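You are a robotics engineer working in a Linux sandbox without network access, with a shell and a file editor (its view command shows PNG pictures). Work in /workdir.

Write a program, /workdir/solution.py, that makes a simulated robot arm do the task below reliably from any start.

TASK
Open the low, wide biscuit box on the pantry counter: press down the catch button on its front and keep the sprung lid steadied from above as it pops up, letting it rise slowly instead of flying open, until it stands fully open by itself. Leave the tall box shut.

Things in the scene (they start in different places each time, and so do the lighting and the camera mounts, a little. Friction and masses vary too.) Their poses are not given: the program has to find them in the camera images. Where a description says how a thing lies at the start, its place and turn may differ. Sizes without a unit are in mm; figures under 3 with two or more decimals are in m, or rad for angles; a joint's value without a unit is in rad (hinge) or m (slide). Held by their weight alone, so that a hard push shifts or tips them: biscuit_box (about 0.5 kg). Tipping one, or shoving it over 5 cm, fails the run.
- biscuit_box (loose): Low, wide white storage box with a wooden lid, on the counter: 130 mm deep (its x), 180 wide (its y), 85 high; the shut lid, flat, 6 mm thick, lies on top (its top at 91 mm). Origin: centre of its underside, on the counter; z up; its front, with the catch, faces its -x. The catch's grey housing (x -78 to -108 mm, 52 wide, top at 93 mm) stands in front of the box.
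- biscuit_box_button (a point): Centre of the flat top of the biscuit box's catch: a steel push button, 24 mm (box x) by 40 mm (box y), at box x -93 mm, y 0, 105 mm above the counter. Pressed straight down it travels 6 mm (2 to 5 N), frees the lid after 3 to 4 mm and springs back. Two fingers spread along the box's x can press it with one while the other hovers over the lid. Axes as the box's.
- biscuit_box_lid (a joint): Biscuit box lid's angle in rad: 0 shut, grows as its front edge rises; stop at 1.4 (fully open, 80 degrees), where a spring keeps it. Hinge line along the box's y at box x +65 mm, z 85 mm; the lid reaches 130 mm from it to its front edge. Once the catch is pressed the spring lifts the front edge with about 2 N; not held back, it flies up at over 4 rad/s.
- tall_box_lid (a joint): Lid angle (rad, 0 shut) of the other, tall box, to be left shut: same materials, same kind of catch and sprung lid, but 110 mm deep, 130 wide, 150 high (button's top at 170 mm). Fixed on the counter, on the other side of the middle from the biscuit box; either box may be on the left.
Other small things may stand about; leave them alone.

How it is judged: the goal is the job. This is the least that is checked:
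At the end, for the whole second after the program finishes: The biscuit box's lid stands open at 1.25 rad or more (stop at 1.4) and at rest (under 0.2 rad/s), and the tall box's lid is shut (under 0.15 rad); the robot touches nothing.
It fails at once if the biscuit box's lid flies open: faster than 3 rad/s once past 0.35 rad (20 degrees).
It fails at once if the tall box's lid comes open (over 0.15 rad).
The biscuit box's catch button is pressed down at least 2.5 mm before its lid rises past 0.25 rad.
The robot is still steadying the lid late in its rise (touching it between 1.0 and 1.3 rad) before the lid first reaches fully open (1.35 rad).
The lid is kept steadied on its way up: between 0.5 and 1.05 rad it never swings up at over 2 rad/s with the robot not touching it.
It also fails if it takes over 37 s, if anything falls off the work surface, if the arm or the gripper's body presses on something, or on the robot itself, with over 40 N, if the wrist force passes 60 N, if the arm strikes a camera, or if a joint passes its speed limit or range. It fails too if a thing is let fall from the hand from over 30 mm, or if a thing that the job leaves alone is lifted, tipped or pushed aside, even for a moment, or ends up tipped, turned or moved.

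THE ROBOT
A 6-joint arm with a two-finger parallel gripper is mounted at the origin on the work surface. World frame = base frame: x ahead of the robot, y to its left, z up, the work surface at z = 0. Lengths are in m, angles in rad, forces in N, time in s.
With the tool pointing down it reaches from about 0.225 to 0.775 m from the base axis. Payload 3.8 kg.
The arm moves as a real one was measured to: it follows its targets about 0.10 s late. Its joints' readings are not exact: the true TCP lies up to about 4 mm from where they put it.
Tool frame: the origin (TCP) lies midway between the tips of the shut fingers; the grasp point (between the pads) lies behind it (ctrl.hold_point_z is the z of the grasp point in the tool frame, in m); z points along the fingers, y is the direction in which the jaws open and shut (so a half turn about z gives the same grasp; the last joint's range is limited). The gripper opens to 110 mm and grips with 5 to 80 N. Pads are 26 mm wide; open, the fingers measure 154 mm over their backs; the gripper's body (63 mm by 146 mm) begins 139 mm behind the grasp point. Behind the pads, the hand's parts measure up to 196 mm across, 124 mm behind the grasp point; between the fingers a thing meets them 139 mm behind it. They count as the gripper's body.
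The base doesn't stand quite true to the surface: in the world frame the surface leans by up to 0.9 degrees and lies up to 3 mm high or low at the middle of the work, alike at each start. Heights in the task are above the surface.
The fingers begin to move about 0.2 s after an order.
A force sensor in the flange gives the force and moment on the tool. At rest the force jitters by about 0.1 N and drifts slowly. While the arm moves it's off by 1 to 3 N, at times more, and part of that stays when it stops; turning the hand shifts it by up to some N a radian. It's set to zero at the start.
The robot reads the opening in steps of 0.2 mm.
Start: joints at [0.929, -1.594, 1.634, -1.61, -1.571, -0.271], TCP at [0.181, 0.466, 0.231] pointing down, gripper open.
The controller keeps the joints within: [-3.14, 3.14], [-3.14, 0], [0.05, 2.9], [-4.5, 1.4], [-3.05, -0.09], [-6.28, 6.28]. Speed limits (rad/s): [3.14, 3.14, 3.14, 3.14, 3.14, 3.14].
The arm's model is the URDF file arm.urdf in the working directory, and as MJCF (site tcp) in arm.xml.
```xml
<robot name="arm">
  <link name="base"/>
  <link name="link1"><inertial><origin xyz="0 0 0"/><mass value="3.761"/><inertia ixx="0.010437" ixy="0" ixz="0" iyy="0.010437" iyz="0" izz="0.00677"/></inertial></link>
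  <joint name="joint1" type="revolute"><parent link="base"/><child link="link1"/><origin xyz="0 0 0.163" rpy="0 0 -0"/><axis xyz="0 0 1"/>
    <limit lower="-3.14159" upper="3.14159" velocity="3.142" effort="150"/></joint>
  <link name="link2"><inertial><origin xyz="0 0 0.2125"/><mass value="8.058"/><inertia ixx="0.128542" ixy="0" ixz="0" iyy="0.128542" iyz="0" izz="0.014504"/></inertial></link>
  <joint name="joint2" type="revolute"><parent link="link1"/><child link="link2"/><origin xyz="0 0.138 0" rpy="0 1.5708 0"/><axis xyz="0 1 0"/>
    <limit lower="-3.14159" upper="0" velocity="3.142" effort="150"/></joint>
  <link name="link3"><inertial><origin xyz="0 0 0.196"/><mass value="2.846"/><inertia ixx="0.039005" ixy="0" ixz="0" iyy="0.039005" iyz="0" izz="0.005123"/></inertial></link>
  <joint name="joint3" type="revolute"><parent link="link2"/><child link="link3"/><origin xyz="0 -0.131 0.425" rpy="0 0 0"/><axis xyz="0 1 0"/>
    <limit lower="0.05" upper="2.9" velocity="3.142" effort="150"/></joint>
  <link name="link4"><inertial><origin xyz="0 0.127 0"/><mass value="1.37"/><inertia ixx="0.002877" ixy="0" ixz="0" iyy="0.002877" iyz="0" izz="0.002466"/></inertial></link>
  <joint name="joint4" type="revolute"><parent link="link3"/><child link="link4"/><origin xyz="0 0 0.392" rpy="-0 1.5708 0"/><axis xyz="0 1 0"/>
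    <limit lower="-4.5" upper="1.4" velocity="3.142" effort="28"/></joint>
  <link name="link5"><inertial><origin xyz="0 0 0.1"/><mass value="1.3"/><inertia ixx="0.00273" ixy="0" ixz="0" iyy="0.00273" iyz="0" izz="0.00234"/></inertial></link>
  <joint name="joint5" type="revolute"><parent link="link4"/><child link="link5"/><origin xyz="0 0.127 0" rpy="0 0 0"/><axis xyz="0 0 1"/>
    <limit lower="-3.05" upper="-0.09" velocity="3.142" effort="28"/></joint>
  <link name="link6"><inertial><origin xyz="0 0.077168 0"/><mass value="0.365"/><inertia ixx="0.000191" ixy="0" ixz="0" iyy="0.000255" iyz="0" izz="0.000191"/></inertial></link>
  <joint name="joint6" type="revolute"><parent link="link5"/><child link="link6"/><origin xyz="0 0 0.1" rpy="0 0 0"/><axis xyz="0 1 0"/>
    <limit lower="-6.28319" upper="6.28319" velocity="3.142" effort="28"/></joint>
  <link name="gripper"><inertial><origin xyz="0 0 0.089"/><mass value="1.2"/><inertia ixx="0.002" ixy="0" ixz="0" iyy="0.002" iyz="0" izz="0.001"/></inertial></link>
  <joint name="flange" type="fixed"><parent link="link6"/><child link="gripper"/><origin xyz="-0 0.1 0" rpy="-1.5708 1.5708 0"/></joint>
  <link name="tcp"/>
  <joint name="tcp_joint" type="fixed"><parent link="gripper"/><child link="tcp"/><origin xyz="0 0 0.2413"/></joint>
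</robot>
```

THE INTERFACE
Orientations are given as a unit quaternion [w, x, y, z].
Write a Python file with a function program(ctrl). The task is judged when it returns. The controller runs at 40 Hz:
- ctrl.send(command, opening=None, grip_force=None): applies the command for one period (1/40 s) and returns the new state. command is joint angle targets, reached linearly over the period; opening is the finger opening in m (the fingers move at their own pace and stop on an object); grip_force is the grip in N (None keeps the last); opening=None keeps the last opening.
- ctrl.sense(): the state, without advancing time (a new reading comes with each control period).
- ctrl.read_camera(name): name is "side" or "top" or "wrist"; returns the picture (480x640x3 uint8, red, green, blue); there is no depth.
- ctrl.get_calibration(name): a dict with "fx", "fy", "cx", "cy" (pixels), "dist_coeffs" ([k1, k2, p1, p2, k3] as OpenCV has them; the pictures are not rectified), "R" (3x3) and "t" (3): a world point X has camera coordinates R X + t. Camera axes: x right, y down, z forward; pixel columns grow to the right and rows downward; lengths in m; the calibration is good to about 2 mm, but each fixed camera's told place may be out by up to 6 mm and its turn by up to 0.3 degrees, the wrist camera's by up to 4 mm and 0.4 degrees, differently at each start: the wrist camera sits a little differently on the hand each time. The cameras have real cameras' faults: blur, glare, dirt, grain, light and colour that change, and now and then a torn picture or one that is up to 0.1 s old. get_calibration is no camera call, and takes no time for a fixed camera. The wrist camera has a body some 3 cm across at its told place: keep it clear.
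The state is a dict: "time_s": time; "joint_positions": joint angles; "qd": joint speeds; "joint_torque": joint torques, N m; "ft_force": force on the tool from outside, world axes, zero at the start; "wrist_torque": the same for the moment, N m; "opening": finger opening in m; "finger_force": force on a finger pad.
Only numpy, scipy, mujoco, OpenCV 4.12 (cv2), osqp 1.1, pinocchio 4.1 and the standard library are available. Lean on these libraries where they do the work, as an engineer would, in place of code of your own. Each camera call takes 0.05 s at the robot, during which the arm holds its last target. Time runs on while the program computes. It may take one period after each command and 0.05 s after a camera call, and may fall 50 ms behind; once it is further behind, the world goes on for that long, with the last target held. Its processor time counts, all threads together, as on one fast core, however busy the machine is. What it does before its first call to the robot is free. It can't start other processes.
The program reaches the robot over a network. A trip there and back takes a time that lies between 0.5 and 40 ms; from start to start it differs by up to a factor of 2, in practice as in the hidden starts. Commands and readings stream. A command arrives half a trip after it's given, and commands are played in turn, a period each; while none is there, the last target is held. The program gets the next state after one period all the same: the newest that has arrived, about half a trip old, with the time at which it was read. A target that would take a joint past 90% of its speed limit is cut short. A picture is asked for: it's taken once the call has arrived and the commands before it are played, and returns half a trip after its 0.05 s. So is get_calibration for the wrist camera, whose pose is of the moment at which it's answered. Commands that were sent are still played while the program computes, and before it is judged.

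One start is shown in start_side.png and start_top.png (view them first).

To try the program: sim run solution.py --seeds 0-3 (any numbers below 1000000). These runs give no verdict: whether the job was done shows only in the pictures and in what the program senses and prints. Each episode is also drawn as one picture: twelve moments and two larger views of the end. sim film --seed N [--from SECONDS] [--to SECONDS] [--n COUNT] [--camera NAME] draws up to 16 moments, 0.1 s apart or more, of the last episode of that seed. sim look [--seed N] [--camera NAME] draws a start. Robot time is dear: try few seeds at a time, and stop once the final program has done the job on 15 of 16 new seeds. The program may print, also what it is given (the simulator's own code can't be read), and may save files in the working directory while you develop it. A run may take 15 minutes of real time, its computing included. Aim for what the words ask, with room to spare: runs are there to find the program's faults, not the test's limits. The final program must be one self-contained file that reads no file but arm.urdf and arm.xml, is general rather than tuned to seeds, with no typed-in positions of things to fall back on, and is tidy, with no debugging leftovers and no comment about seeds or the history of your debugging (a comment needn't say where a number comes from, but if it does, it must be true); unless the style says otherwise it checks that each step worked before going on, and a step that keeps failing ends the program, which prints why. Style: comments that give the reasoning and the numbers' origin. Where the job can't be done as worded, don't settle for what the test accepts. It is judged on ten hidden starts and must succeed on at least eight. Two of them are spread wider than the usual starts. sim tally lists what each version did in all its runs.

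```bash
cd /workdir; ls -la; cat arm.xml; sim --help; nproc
```

View /workdir/start_side.png

View /workdir/start_top.png

```text
total 804
drwxr-xr-x  3 agent agent   4096 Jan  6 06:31 .
drwxr-xr-x 23 root  root    4096 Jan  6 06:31 ..
-rw-r--r--  1 agent agent   2853 Jan  1  1970 arm.urdf
-rw-r--r--  1 agent agent   1907 Jan  1  1970 arm.xml
drwxr-xr-x  2 agent agent   4096 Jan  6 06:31 pics
-rw-r--r--  1 agent agent 393661 Jan  1  1970 start_side.png
-rw-r--r--  1 agent agent 404995 Jan  1  1970 start_top.png
<mujoco model="arm">
  <compiler angle="radian" eulerseq="XYZ"/>
  <worldbody>
    <body name="link1" pos="0 0 0.163" euler="0 0 -0">
      <joint name="joint1" axis="0 0 1" range="-3.14159 3.14159" armature="2.93"/>
      <inertial pos="0 0 0" mass="3.761" fullinertia="0.010437 0.010437 0.00677 0 0 0"/>
      <body name="link2" pos="0 0.138 0" euler="0 1.5708 0">
        <joint name="joint2" axis="0 1 0" range="-3.14159 0" armature="2.94"/>
        <inertial pos="0 0 0.2125" mass="8.058" fullinertia="0.128542 0.128542 0.014504 0 0 0"/>
        <body name="link3" pos="0 -0.131 0.425" euler="0 0 0">
          <joint name="joint3" axis="0 1 0" range="0.05 2.9" armature="2.6"/>
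          <inertial pos="0 0 0.196" mass="2.846" fullinertia="0.039005 0.039005 0.005123 0 0 0"/>
          <body name="link4" pos="0 0 0.392" euler="-0 1.5708 0">
            <joint name="joint4" axis="0 1 0" range="-4.5 1.4" armature="0.307"/>
            <inertial pos="0 0.127 0" mass="1.37" fullinertia="0.002877 0.002877 0.002466 0 0 0"/>
            <body name="link5" pos="0 0.127 0" euler="0 0 0">
              <joint name="joint5" axis="0 0 1" range="-3.05 -0.09" armature="0.302"/>
              <inertial pos="0 0 0.1" mass="1.3" fullinertia="0.00273 0.00273 0.00234 0 0 0"/>
              <body name="link6" pos="0 0 0.1" euler="0 0 0">
                <joint name="joint6" axis="0 1 0" range="-6.28319 6.28319" armature="0.292"/>
                <inertial pos="0 0.077168 0" mass="0.365" fullinertia="0.000191 0.000255 0.000191 0 0 0"/>
                <body name="gripper" pos="-0 0.1 0" euler="-1.5708 1.5708 0">
                  <inertial pos="0 0 0.089" mass="1.2" diaginertia="0.002 0.002 0.001"/>
                  <site name="tcp" pos="0 0 0.2413"/>
                </body>
              </body>
            </body>
          </body>
        </body>
      </body>
    </body>
  </worldbody>
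</mujoco>usage: sim [-h] {run,look,film,tally} ...

positional arguments:
  {run,look,film,tally}

options:
  -h, --help            show this help message and exit
4
```

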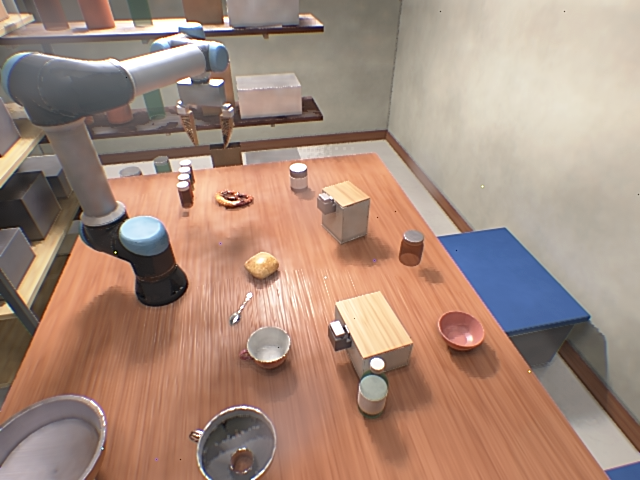

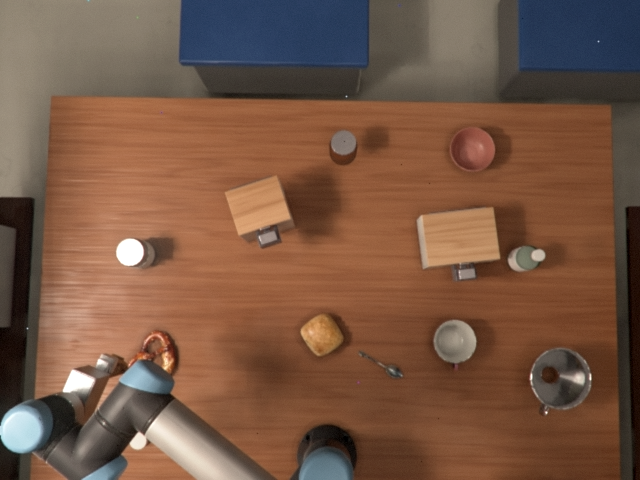

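```bash
cd /workdir; sim run -h; sim look -h; sim film -h; for s in 1 2 3 4 5 6; do sim look --seed $s --camera top; done; ls pics
```

```text
usage: sim run [-h] [--seeds SEEDS] [--film] program

positional arguments:
  program

options:
  -h, --help     show this help message and exit
  --seeds SEEDS
  --film
usage: sim look [-h] [--seed SEED] [--camera CAMERA]

options:
  -h, --help       show this help message and exit
  --seed SEED
  --camera CAMERA
usage: sim film [-h] [--seed SEED] [--from START] [--to STOP] [--n N]
                [--camera CAMERA]

options:
  -h, --help       show this help message and exit
  --seed SEED
  --from START
  --to STOP
  --n N
  --camera CAMERA
picture: /workdir/pics/look_1.png
picture: /workdir/pics/look_2.png
picture: /workdir/pics/look_3.png
picture: /workdir/pics/look_4.png
picture: /workdir/pics/look_5.png
picture: /workdir/pics/look_6.png
look_1.png
look_2.png
look_3.png
look_4.png
look_5.png
look_6.png
```

```bash
cd /workdir; for s in 7 8 9 10 11 12; do sim look --seed $s --camera top; done; python3 -c "
import cv2,numpy as np
im=[cv2.imread(f'pics/look_{s}.png') for s in range(1,13)]
print(im[0].shape)
cv2.imwrite('m.png',np.vstack([np.hstack(im[i:i+3]) for i in (0,3,6,9)]))"
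```

View /workdir/m.png

```text
picture: /workdir/pics/look_7.png
picture: /workdir/pics/look_8.png
picture: /workdir/pics/look_9.png
picture: /workdir/pics/look_10.png
picture: /workdir/pics/look_11.png
picture: /workdir/pics/look_12.png
(480, 640, 3)
```

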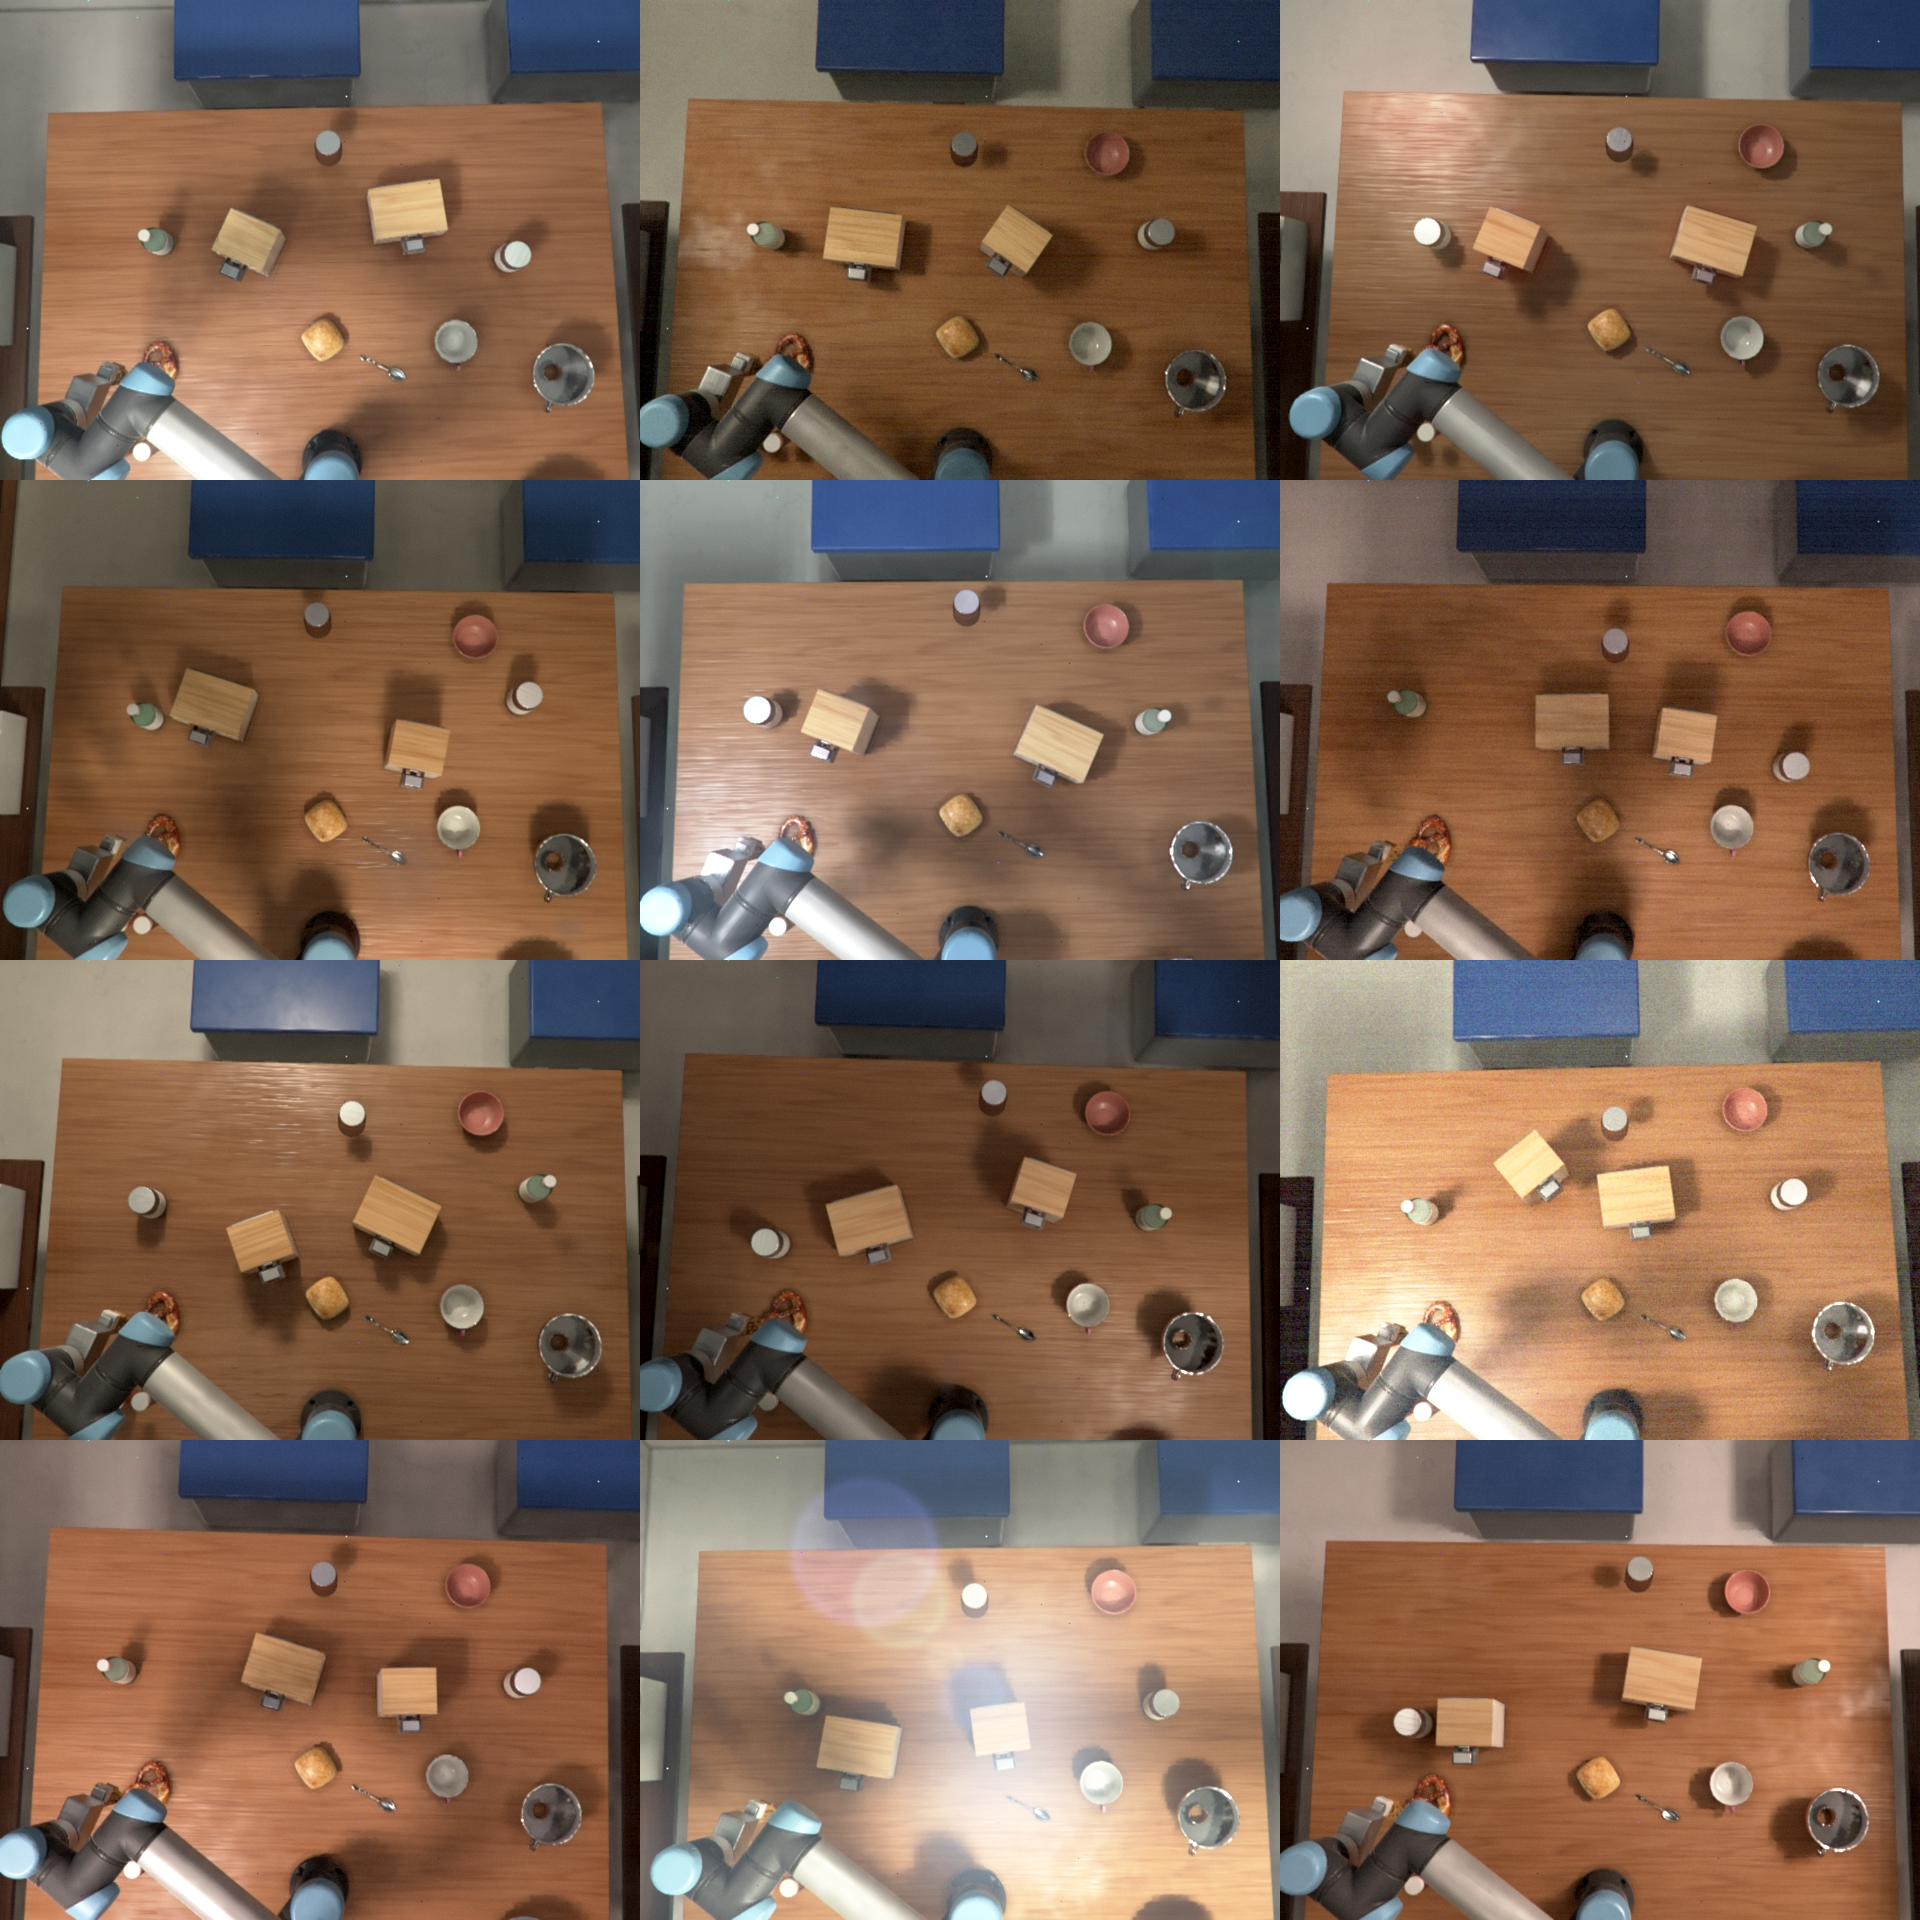

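```bash
cd /workdir; mkdir -p data; cat > probe.py <<'E'
import numpy as np, pickle, time, cv2, mujoco
def program(ctrl):
    m=mujoco.MjModel.from_xml_path('arm.xml'); d=mujoco.MjData(m)
    s=ctrl.sense(); print(s, ctrl.hold_point_z, [a for a in dir(ctrl) if a[0]!='_'])
    out={}
    for n in ('top','side','wrist'):
        out[n]=(ctrl.read_camera(n),ctrl.get_calibration(n)); print(n,out[n][1])
    d.qpos[:]=s['joint_positions']; mujoco.mj_kinematics(m,d)
    R=d.site_xmat[0].reshape(3,3); p=d.site_xpos[0]; print(R,p)
    c=out['wrist'][1]; Rc=np.array(c['R']); t=np.array(c['t'])
    print('cam in tool',R.T@(-Rc.T@t-p), R.T@Rc.T)
    pickle.dump(out,open('data/p0.pkl','wb'))
    cv2.imwrite('w.png',out['wrist'][0][...,::-1])
E
sim run probe.py --seeds 0; ls pics
```

```text
seed 0: ran (1.55 s)
  peaks (forces smoothed over 0.04 s; joint_speed as a share of its limit): {'wrist_N': 0.04, 'joint_speed': 0.0}
  printed:
    {'time_s': 0.0, 'joint_positions': array([ 0.928692, -1.594296,  1.633812, -1.610304, -1.5708  , -0.271308]), 'qd': array([ 0.00065518, -0.00045697, -0.00140185, -0.00066266, -0.00110371,
           -0.00029144]), 'joint_torque': array([ 1.25363341e-01, -2.33781905e+01, -2.45459177e+01, -2.86459957e+00,
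            6.64360769e-03,  2.22843230e-02]), 'ft_force': array([0., 0., 0.]), 'wrist_torque': array([-3.02623582e-05, -4.25801048e-04,  2.57571482e-04]), 'finger_force': 0.0, 'opening': 0.110528} -0.0189 ['IKError', 'get_calibration', 'hold_point_z', 'read_camera', 'send', 'sense']
    top {'fx': 605.0666666666666, 'fy': 605.0666666666666, 'cx': 336.3, 'cy': 253.76666666666665, 'dist_coeffs': array([-0.0024,  0.    ,  0.    ,  0.    ,  0.    ]), 'R': array([[-0.00735043, -0.99995462,  0.00605995],
           [-0.99387437,  0.0066372 , -0.1103163 ],
           [ 0.11027107, -0.00683371, -0.99387806]]), 't': array([-0.02370595,  0.51931476,  1.50429274])}
    side {'fx': 390.05, 'fy': 389.66, 'cx': 321.43, 'cy': 240.47, 'dist_coeffs': array([-5.334e-02,  6.130e-02,  9.000e-05,  2.300e-04, -2.032e-02]), 'R': array([[ 0.9746379 , -0.2235462 ,  0.01039549],
           [-0.13079852, -0.60672927, -0.78407355],
           [ 0.18158392,  0.76282808, -0.62058086]]), 't': array([-0.50561264,  0.13757223,  1.13391051])}
    wrist {'fx': 422.9333333333333, 'fy': 422.9333333333333, 'cx': 319.09999999999997, 'cy': 233.36666666666667, 'dist_coeffs': array([0.0232, 0.    , 0.    , 0.    , 0.    ]), 'R': array([[ 9.32311884e-01, -3.61655113e-01,  3.61507353e-04],
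           [-3.54522306e-01, -9.13725735e-01,  1.98542728e-01],
           [-7.14736743e-02, -1.85231907e-01, -9.80092166e-01]]), 't': array([-0.01219393,  0.46399082,  0.55532103])}
    [[-3.62361178e-01 -9.32037755e-01 -9.86832648e-06]
     [-9.32037755e-01  3.62361178e-01 -1.34204765e-05]
     [ 1.60842892e-05  4.33459317e-06 -1.00000000e+00]] [0.18117165 0.46601604 0.23109345]
    cam in tool [-0.06502003 -0.01160887 -0.22105585] [[-7.57406928e-04  9.80095197e-01  1.98526652e-01]
     [-9.99999646e-01 -6.69699219e-04 -5.08937573e-04]
     [-3.65854127e-04 -1.98526967e-01  9.80095357e-01]]
1 run
look_1.png
look_10.png
look_11.png
look_12.png
look_2.png
look_3.png
look_4.png
look_5.png
look_6.png
look_7.png
look_8.png
look_9.png
```

View /workdir/w.png

```bash
cd /workdir; sim film --seed 0 --n 2; sim film --seed 0 --n 1 --camera x;  python3 -c "
import cv2
a=cv2.imread('start_side.png')
cv2.imwrite('m.png',np.hstack([cv2.resize(a[40:170,140:270],None,fx=6,fy=6,interpolation=cv2.INTER_CUBIC),cv2.resize(a[270:400,300:430],None,fx=6,fy=6,interpolation=cv2.INTER_CUBIC)])) if (np:=__import__('numpy')) else 0"
```

View /workdir/m.png

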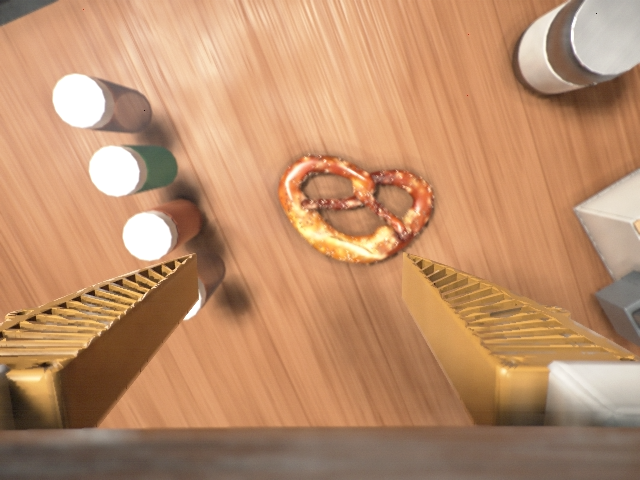

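```text
picture: /workdir/pics/part_0_0.png
refused: cameras: side, top, wrist
```

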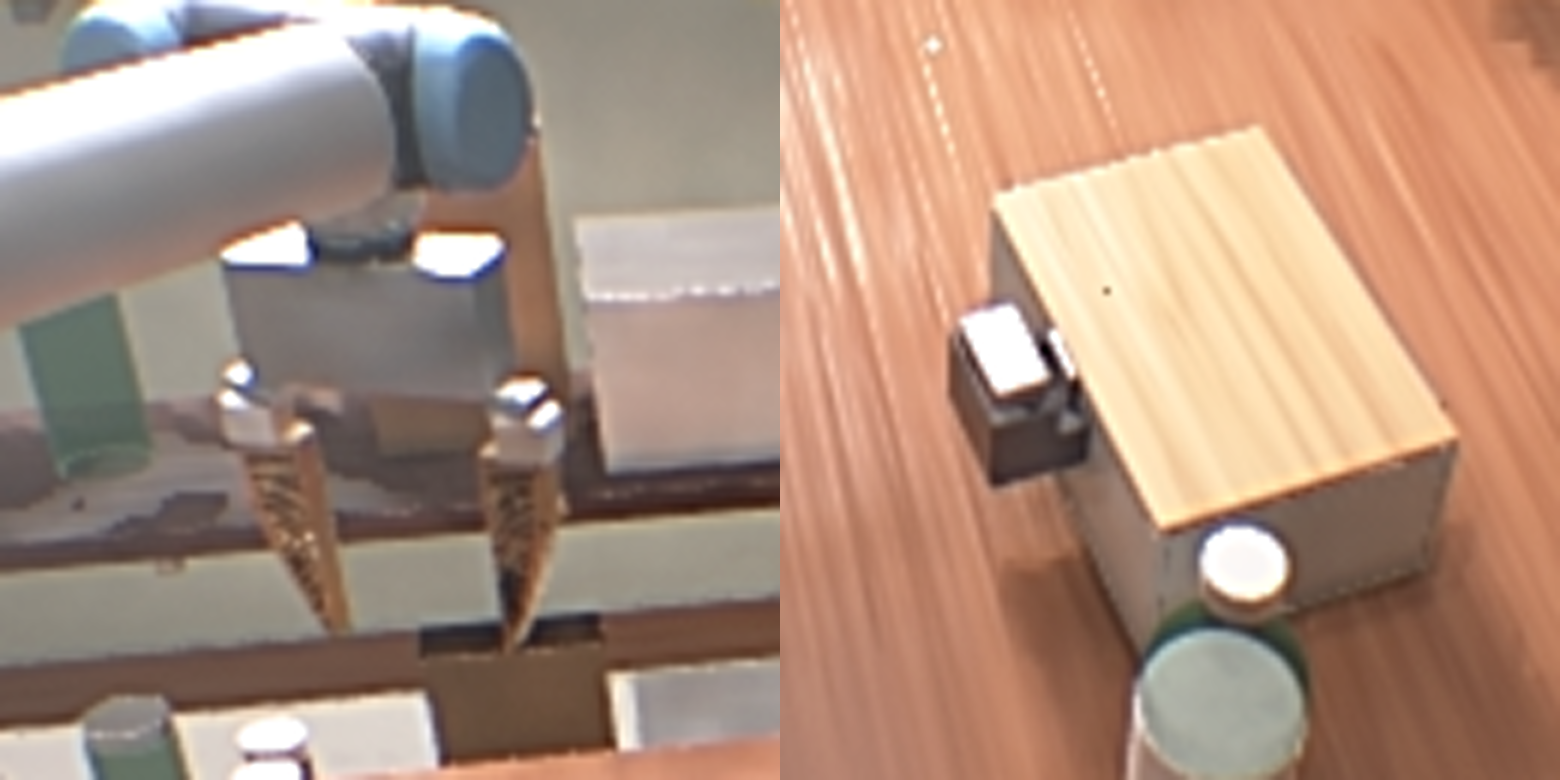

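```bash
cd /workdir; for s in $(seq 13 48); do sim look --seed $s --camera top >/dev/null; done
cat > det.py <<'E'
import numpy as np, cv2
from scipy.spatial.transform import Rotation
LID_TOP=0.091; DEPTH=0.130; WIDTH=0.180; BUTTON_X=-0.093
def rot_z(a):
    return Rotation.from_euler("z",a).as_matrix()
class View:
    def __init__(s,img,cal):
        s.R=np.array(cal['R']); s.t=np.array(cal['t']); s.cal=cal
        g=np.log(img.astype(np.float32)+20)
        r,gr,b=cv2.split(g)
        s.feat=cv2.merge([gr,3*(gr-r),2*(b-r)])
    def project(s,X):
        c=s.cal; k1,k2,p1,p2,k3=c['dist_coeffs']
        P=X@s.R.T+s.t
        x,y=P[...,0]/P[...,2],P[...,1]/P[...,2]
        r2=x*x+y*y; f=1+r2*(k1+r2*(k2+r2*k3))
        return np.stack([c['fx']*(x*f+2*p1*x*y+p2*(r2+2*x*x))+c['cx'],c['fy']*(y*f+p1*(r2+2*y*y)+2*p2*x*y)+c['cy']],-1)
    def sample(s,X):
        return cv2.remap(s.feat,s.project(X).astype(np.float32),None,cv2.INTER_LINEAR,borderMode=cv2.BORDER_REPLICATE)
def search(view,centre,half,cell,yaws,depth=DEPTH,width=WIDTH,top=LID_TOP,keep=3):
    n=int(half/cell); ax=np.arange(-n,n+1)*cell
    X,Y=np.meshgrid(ax+centre[0],ax+centre[1],indexing='ij')
    plan=view.sample(np.dstack([X,Y,np.full_like(X,top)]))
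    plan=cv2.GaussianBlur(plan,(0,0),0.7)
    px=lambda d:int(round(d/cell))
    def at(a,dx,dy): return np.roll(a,(-px(dx),-px(dy)),(0,1))
    def strength(g):
        m=np.sqrt(cv2.transform(g*g,np.ones((1,3))))
        return m/(m+0.15)
    found=[]
    for yaw in yaws:
        M=cv2.getRotationMatrix2D((n,n),-np.degrees(yaw),1)
        M=cv2.getRotationMatrix2D((n,n),np.degrees(yaw),1)
        a=cv2.warpAffine(plan,M,plan.shape[:2],flags=cv2.INTER_LINEAR|cv2.WARP_INVERSE_MAP,borderMode=cv2.BORDER_REPLICATE)
        ex=strength(cv2.blur(cv2.Sobel(a,-1,0,1,ksize=1),(px(width/3)|1,1)))
        ey=strength(cv2.blur(cv2.Sobel(a,-1,1,0,ksize=1),(1,px(depth/3)|1)))
        parts=[at(ex,i*depth/2,j*width/3) for i in(-1,1) for j in(-1,0,1)]+[at(ey,j*depth/3,i*width/2) for i in(-1,1) for j in(-1,0,1)]
        edge=0.5*(np.mean(parts,0)+np.min(parts,0))
        grey=cv2.blur(np.ascontiguousarray(a[...,2]),(px(0.04)|1,px(0.024)|1))
        cx=-depth/2-0.028
        c=at(grey,cx,0)-np.maximum.reduce([at(grey,cx,.055),at(grey,cx,-.055),at(grey,cx+.055,0)])
        sc=edge+0.4*c/(np.abs(c)+0.2)
        for _ in range(keep):
            _,v,_,(j,i)=cv2.minMaxLoc(sc)
            p=rot_z(yaw)[:2,:2]@[ax[i],ax[j]]+centre
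            found.append((v,np.array([*p,top-LID_TOP,yaw]),edge[i,j]))
            cv2.circle(sc,(j,i),px(0.08),-1,-1)
    found.sort(key=lambda f:-f[0]); out=[]
    for f in found:
        if all(np.linalg.norm(f[1][:2]-o[1][:2])>0.08 for o in out): out.append(f)
    return out[:keep]
E
cat > t1.py <<'E'
from det import *
import pickle,time,sys
cal=pickle.load(open('data/p0.pkl','rb'))['top'][1]
T=[]
for s in range(1,49):
    im=cv2.imread(f'pics/look_{s}.png'); v=View(im[...,::-1],cal); t=time.time()
    r=search(v,np.array([.5,0]),.55,.0025,np.radians(np.arange(-75,76,3)))
    print(s,[(round(f[0],2),round(float(f[2]),2)) for f in r],r[0][1].round(3),round(time.time()-t,2))
    for f,col in zip(r[:2],[(0,255,0),(0,0,255)]):
        p=f[1]; P=np.array([[-.065,-.09,.091],[.065,-.09,.091],[.065,.09,.091],[-.065,.09,.091],[-.065,0,.091],[-.093,0,.105],[-.065,0,.091]])@rot_z(p[3]).T+p[:3]
        cv2.polylines(im,[v.project(P).round().astype(np.int32)],True,col,1)
    T.append(im[130:330,140:520][:, :][::1,::1])
cv2.imwrite('m.png',np.vstack([np.hstack(T[i:i+6]) for i in range(0,48,6)]))
E
python3 t1.py
```

View /workdir/m.png

```text
1 [(0.98, 0.66), (0.6, 0.32), (0.59, 0.29)] [ 0.623 -0.201  0.     0.157] 0.52
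2 [(1.0, 0.68), (0.71, 0.4), (0.67, 0.32)] [ 0.556  0.25   0.    -0.105] 0.57
3 [(1.07, 0.76), (0.65, 0.33), (0.63, 0.45)] [ 0.545 -0.265  0.    -0.314] 0.57
4 [(0.87, 0.55), (0.64, 0.33), (0.55, 0.22)] [ 0.59   0.278  0.    -0.314] 0.52
5 [(0.97, 0.66), (0.61, 0.33), (0.57, 0.28)] [ 0.487 -0.227  0.    -0.419] 0.49
6 [(0.97, 0.66), (0.68, 0.38), (0.67, 0.35)] [0.545 0.082 0.    0.   ] 0.49
7 [(1.0, 0.67), (0.65, 0.36), (0.57, 0.24)] [ 0.512 -0.175  0.    -0.471] 0.51
8 [(0.99, 0.66), (0.62, 0.32), (0.6, 0.24)] [0.5   0.234 0.    0.314] 0.48
9 [(0.96, 0.66), (0.64, 0.36), (0.62, 0.32)] [ 0.556 -0.075  0.     0.105] 0.46
10 [(1.03, 0.7), (0.65, 0.38), (0.62, 0.31)] [ 0.578  0.103  0.    -0.314] 0.55
11 [(0.82, 0.55), (0.54, 0.28), (0.48, 0.26)] [ 0.387  0.263  0.    -0.157] 0.52
12 [(1.04, 0.72), (0.79, 0.48), (0.66, 0.36)] [ 0.552 -0.137  0.    -0.157] 0.53
13 [(1.01, 0.69), (0.72, 0.43), (0.6, 0.27)] [ 0.542 -0.13   0.    -0.105] 0.48
14 [(0.99, 0.67), (0.56, 0.31), (0.55, 0.2)] [ 0.458 -0.266  0.     0.314] 0.46
15 [(0.91, 0.6), (0.62, 0.31), (0.56, 0.24)] [ 0.644  0.177  0.    -0.419] 0.46
16 [(1.01, 0.69), (0.73, 0.42), (0.67, 0.35)] [ 0.516 -0.21   0.    -0.105] 0.56
17 [(1.02, 0.7), (0.66, 0.36), (0.62, 0.28)] [ 0.565  0.05   0.    -0.367] 0.53
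18 [(0.96, 0.65), (0.64, 0.35), (0.57, 0.24)] [ 0.526 -0.232  0.    -0.367] 0.53
19 [(0.96, 0.65), (0.62, 0.32), (0.6, 0.28)] [ 0.538 -0.151  0.    -0.628] 0.49
20 [(0.97, 0.65), (0.69, 0.4), (0.67, 0.36)] [ 0.451 -0.273  0.    -0.314] 0.48
21 [(0.87, 0.55), (0.63, 0.34), (0.59, 0.24)] [ 0.634  0.143  0.    -0.262] 0.45
22 [(1.01, 0.69), (0.62, 0.36), (0.62, 0.31)] [ 0.516 -0.066  0.     0.314] 0.44
23 [(0.97, 0.65), (0.68, 0.36), (0.56, 0.41)] [ 0.619  0.284  0.    -0.209] 0.43
24 [(1.01, 0.69), (0.68, 0.38), (0.67, 0.42)] [ 0.528 -0.21   0.     0.262] 0.46
25 [(1.0, 0.69), (0.64, 0.33), (0.63, 0.34)] [ 0.548  0.18   0.    -0.367] 0.45
26 [(1.01, 0.69), (0.62, 0.32), (0.58, 0.23)] [0.57 0.08 0.   0.  ] 0.42
27 [(1.02, 0.7), (0.64, 0.32), (0.58, 0.29)] [ 0.541 -0.276  0.    -0.419] 0.4
28 [(1.01, 0.69), (0.63, 0.34), (0.62, 0.26)] [0.488 0.21  0.    0.   ] 0.41
29 [(1.0, 0.68), (0.72, 0.42), (0.62, 0.33)] [ 0.492  0.22   0.    -0.471] 0.38
30 [(1.02, 0.7), (0.64, 0.36), (0.58, 0.24)] [ 0.483  0.122  0.    -0.105] 0.38
31 [(0.99, 0.67), (0.64, 0.34), (0.6, 0.29)] [ 0.591 -0.154  0.     0.262] 0.38
32 [(0.9, 0.59), (0.53, 0.2), (0.49, 0.16)] [ 0.605 -0.242  0.     0.052] 0.39
33 [(1.05, 0.72), (0.67, 0.38), (0.62, 0.32)] [ 0.645 -0.163  0.    -0.262] 0.39
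34 [(1.06, 0.74), (0.65, 0.33), (0.58, 0.26)] [ 0.503  0.216  0.    -0.105] 0.41
35 [(0.92, 0.6), (0.68, 0.39), (0.61, 0.31)] [ 0.546 -0.311  0.     0.052] 0.38
36 [(1.05, 0.73), (0.65, 0.35), (0.57, 0.26)] [ 0.484  0.167  0.    -0.367] 0.35
37 [(0.94, 0.63), (0.62, 0.33), (0.61, 0.32)] [ 0.578 -0.257  0.    -0.209] 0.37
38 [(1.05, 0.73), (0.69, 0.4), (0.57, 0.24)] [0.571 0.176 0.    0.052] 0.38
39 [(0.72, 0.48), (0.66, 0.36), (0.55, 0.26)] [ 0.523 -0.13   0.    -0.209] 0.38
40 [(0.99, 0.67), (0.66, 0.35), (0.61, 0.27)] [ 0.582 -0.219  0.    -0.471] 0.39
41 [(0.73, 0.59), (0.56, 0.27), (0.52, 0.17)] [0.633 0.19  0.    0.367] 0.4
42 [(1.03, 0.7), (0.67, 0.38), (0.59, 0.28)] [0.515 0.24  0.    0.471] 0.39
43 [(1.01, 0.68), (0.61, 0.25), (0.61, 0.31)] [0.575 0.018 0.    0.   ] 0.4
44 [(1.02, 0.7), (0.58, 0.29), (0.55, 0.22)] [0.545 0.1   0.    0.   ] 0.4
45 [(0.93, 0.65), (0.7, 0.42), (0.57, 0.21)] [0.475 0.231 0.    0.576] 0.41
46 [(0.96, 0.64), (0.66, 0.36), (0.63, 0.32)] [ 0.609  0.162  0.    -0.157] 0.39
47 [(0.93, 0.66), (0.62, 0.33), (0.58, 0.28)] [ 0.627  0.227  0.    -0.471] 0.41
48 [(0.93, 0.62), (0.66, 0.37), (0.57, 0.25)] [0.444 0.305 0.    0.052] 0.39
```

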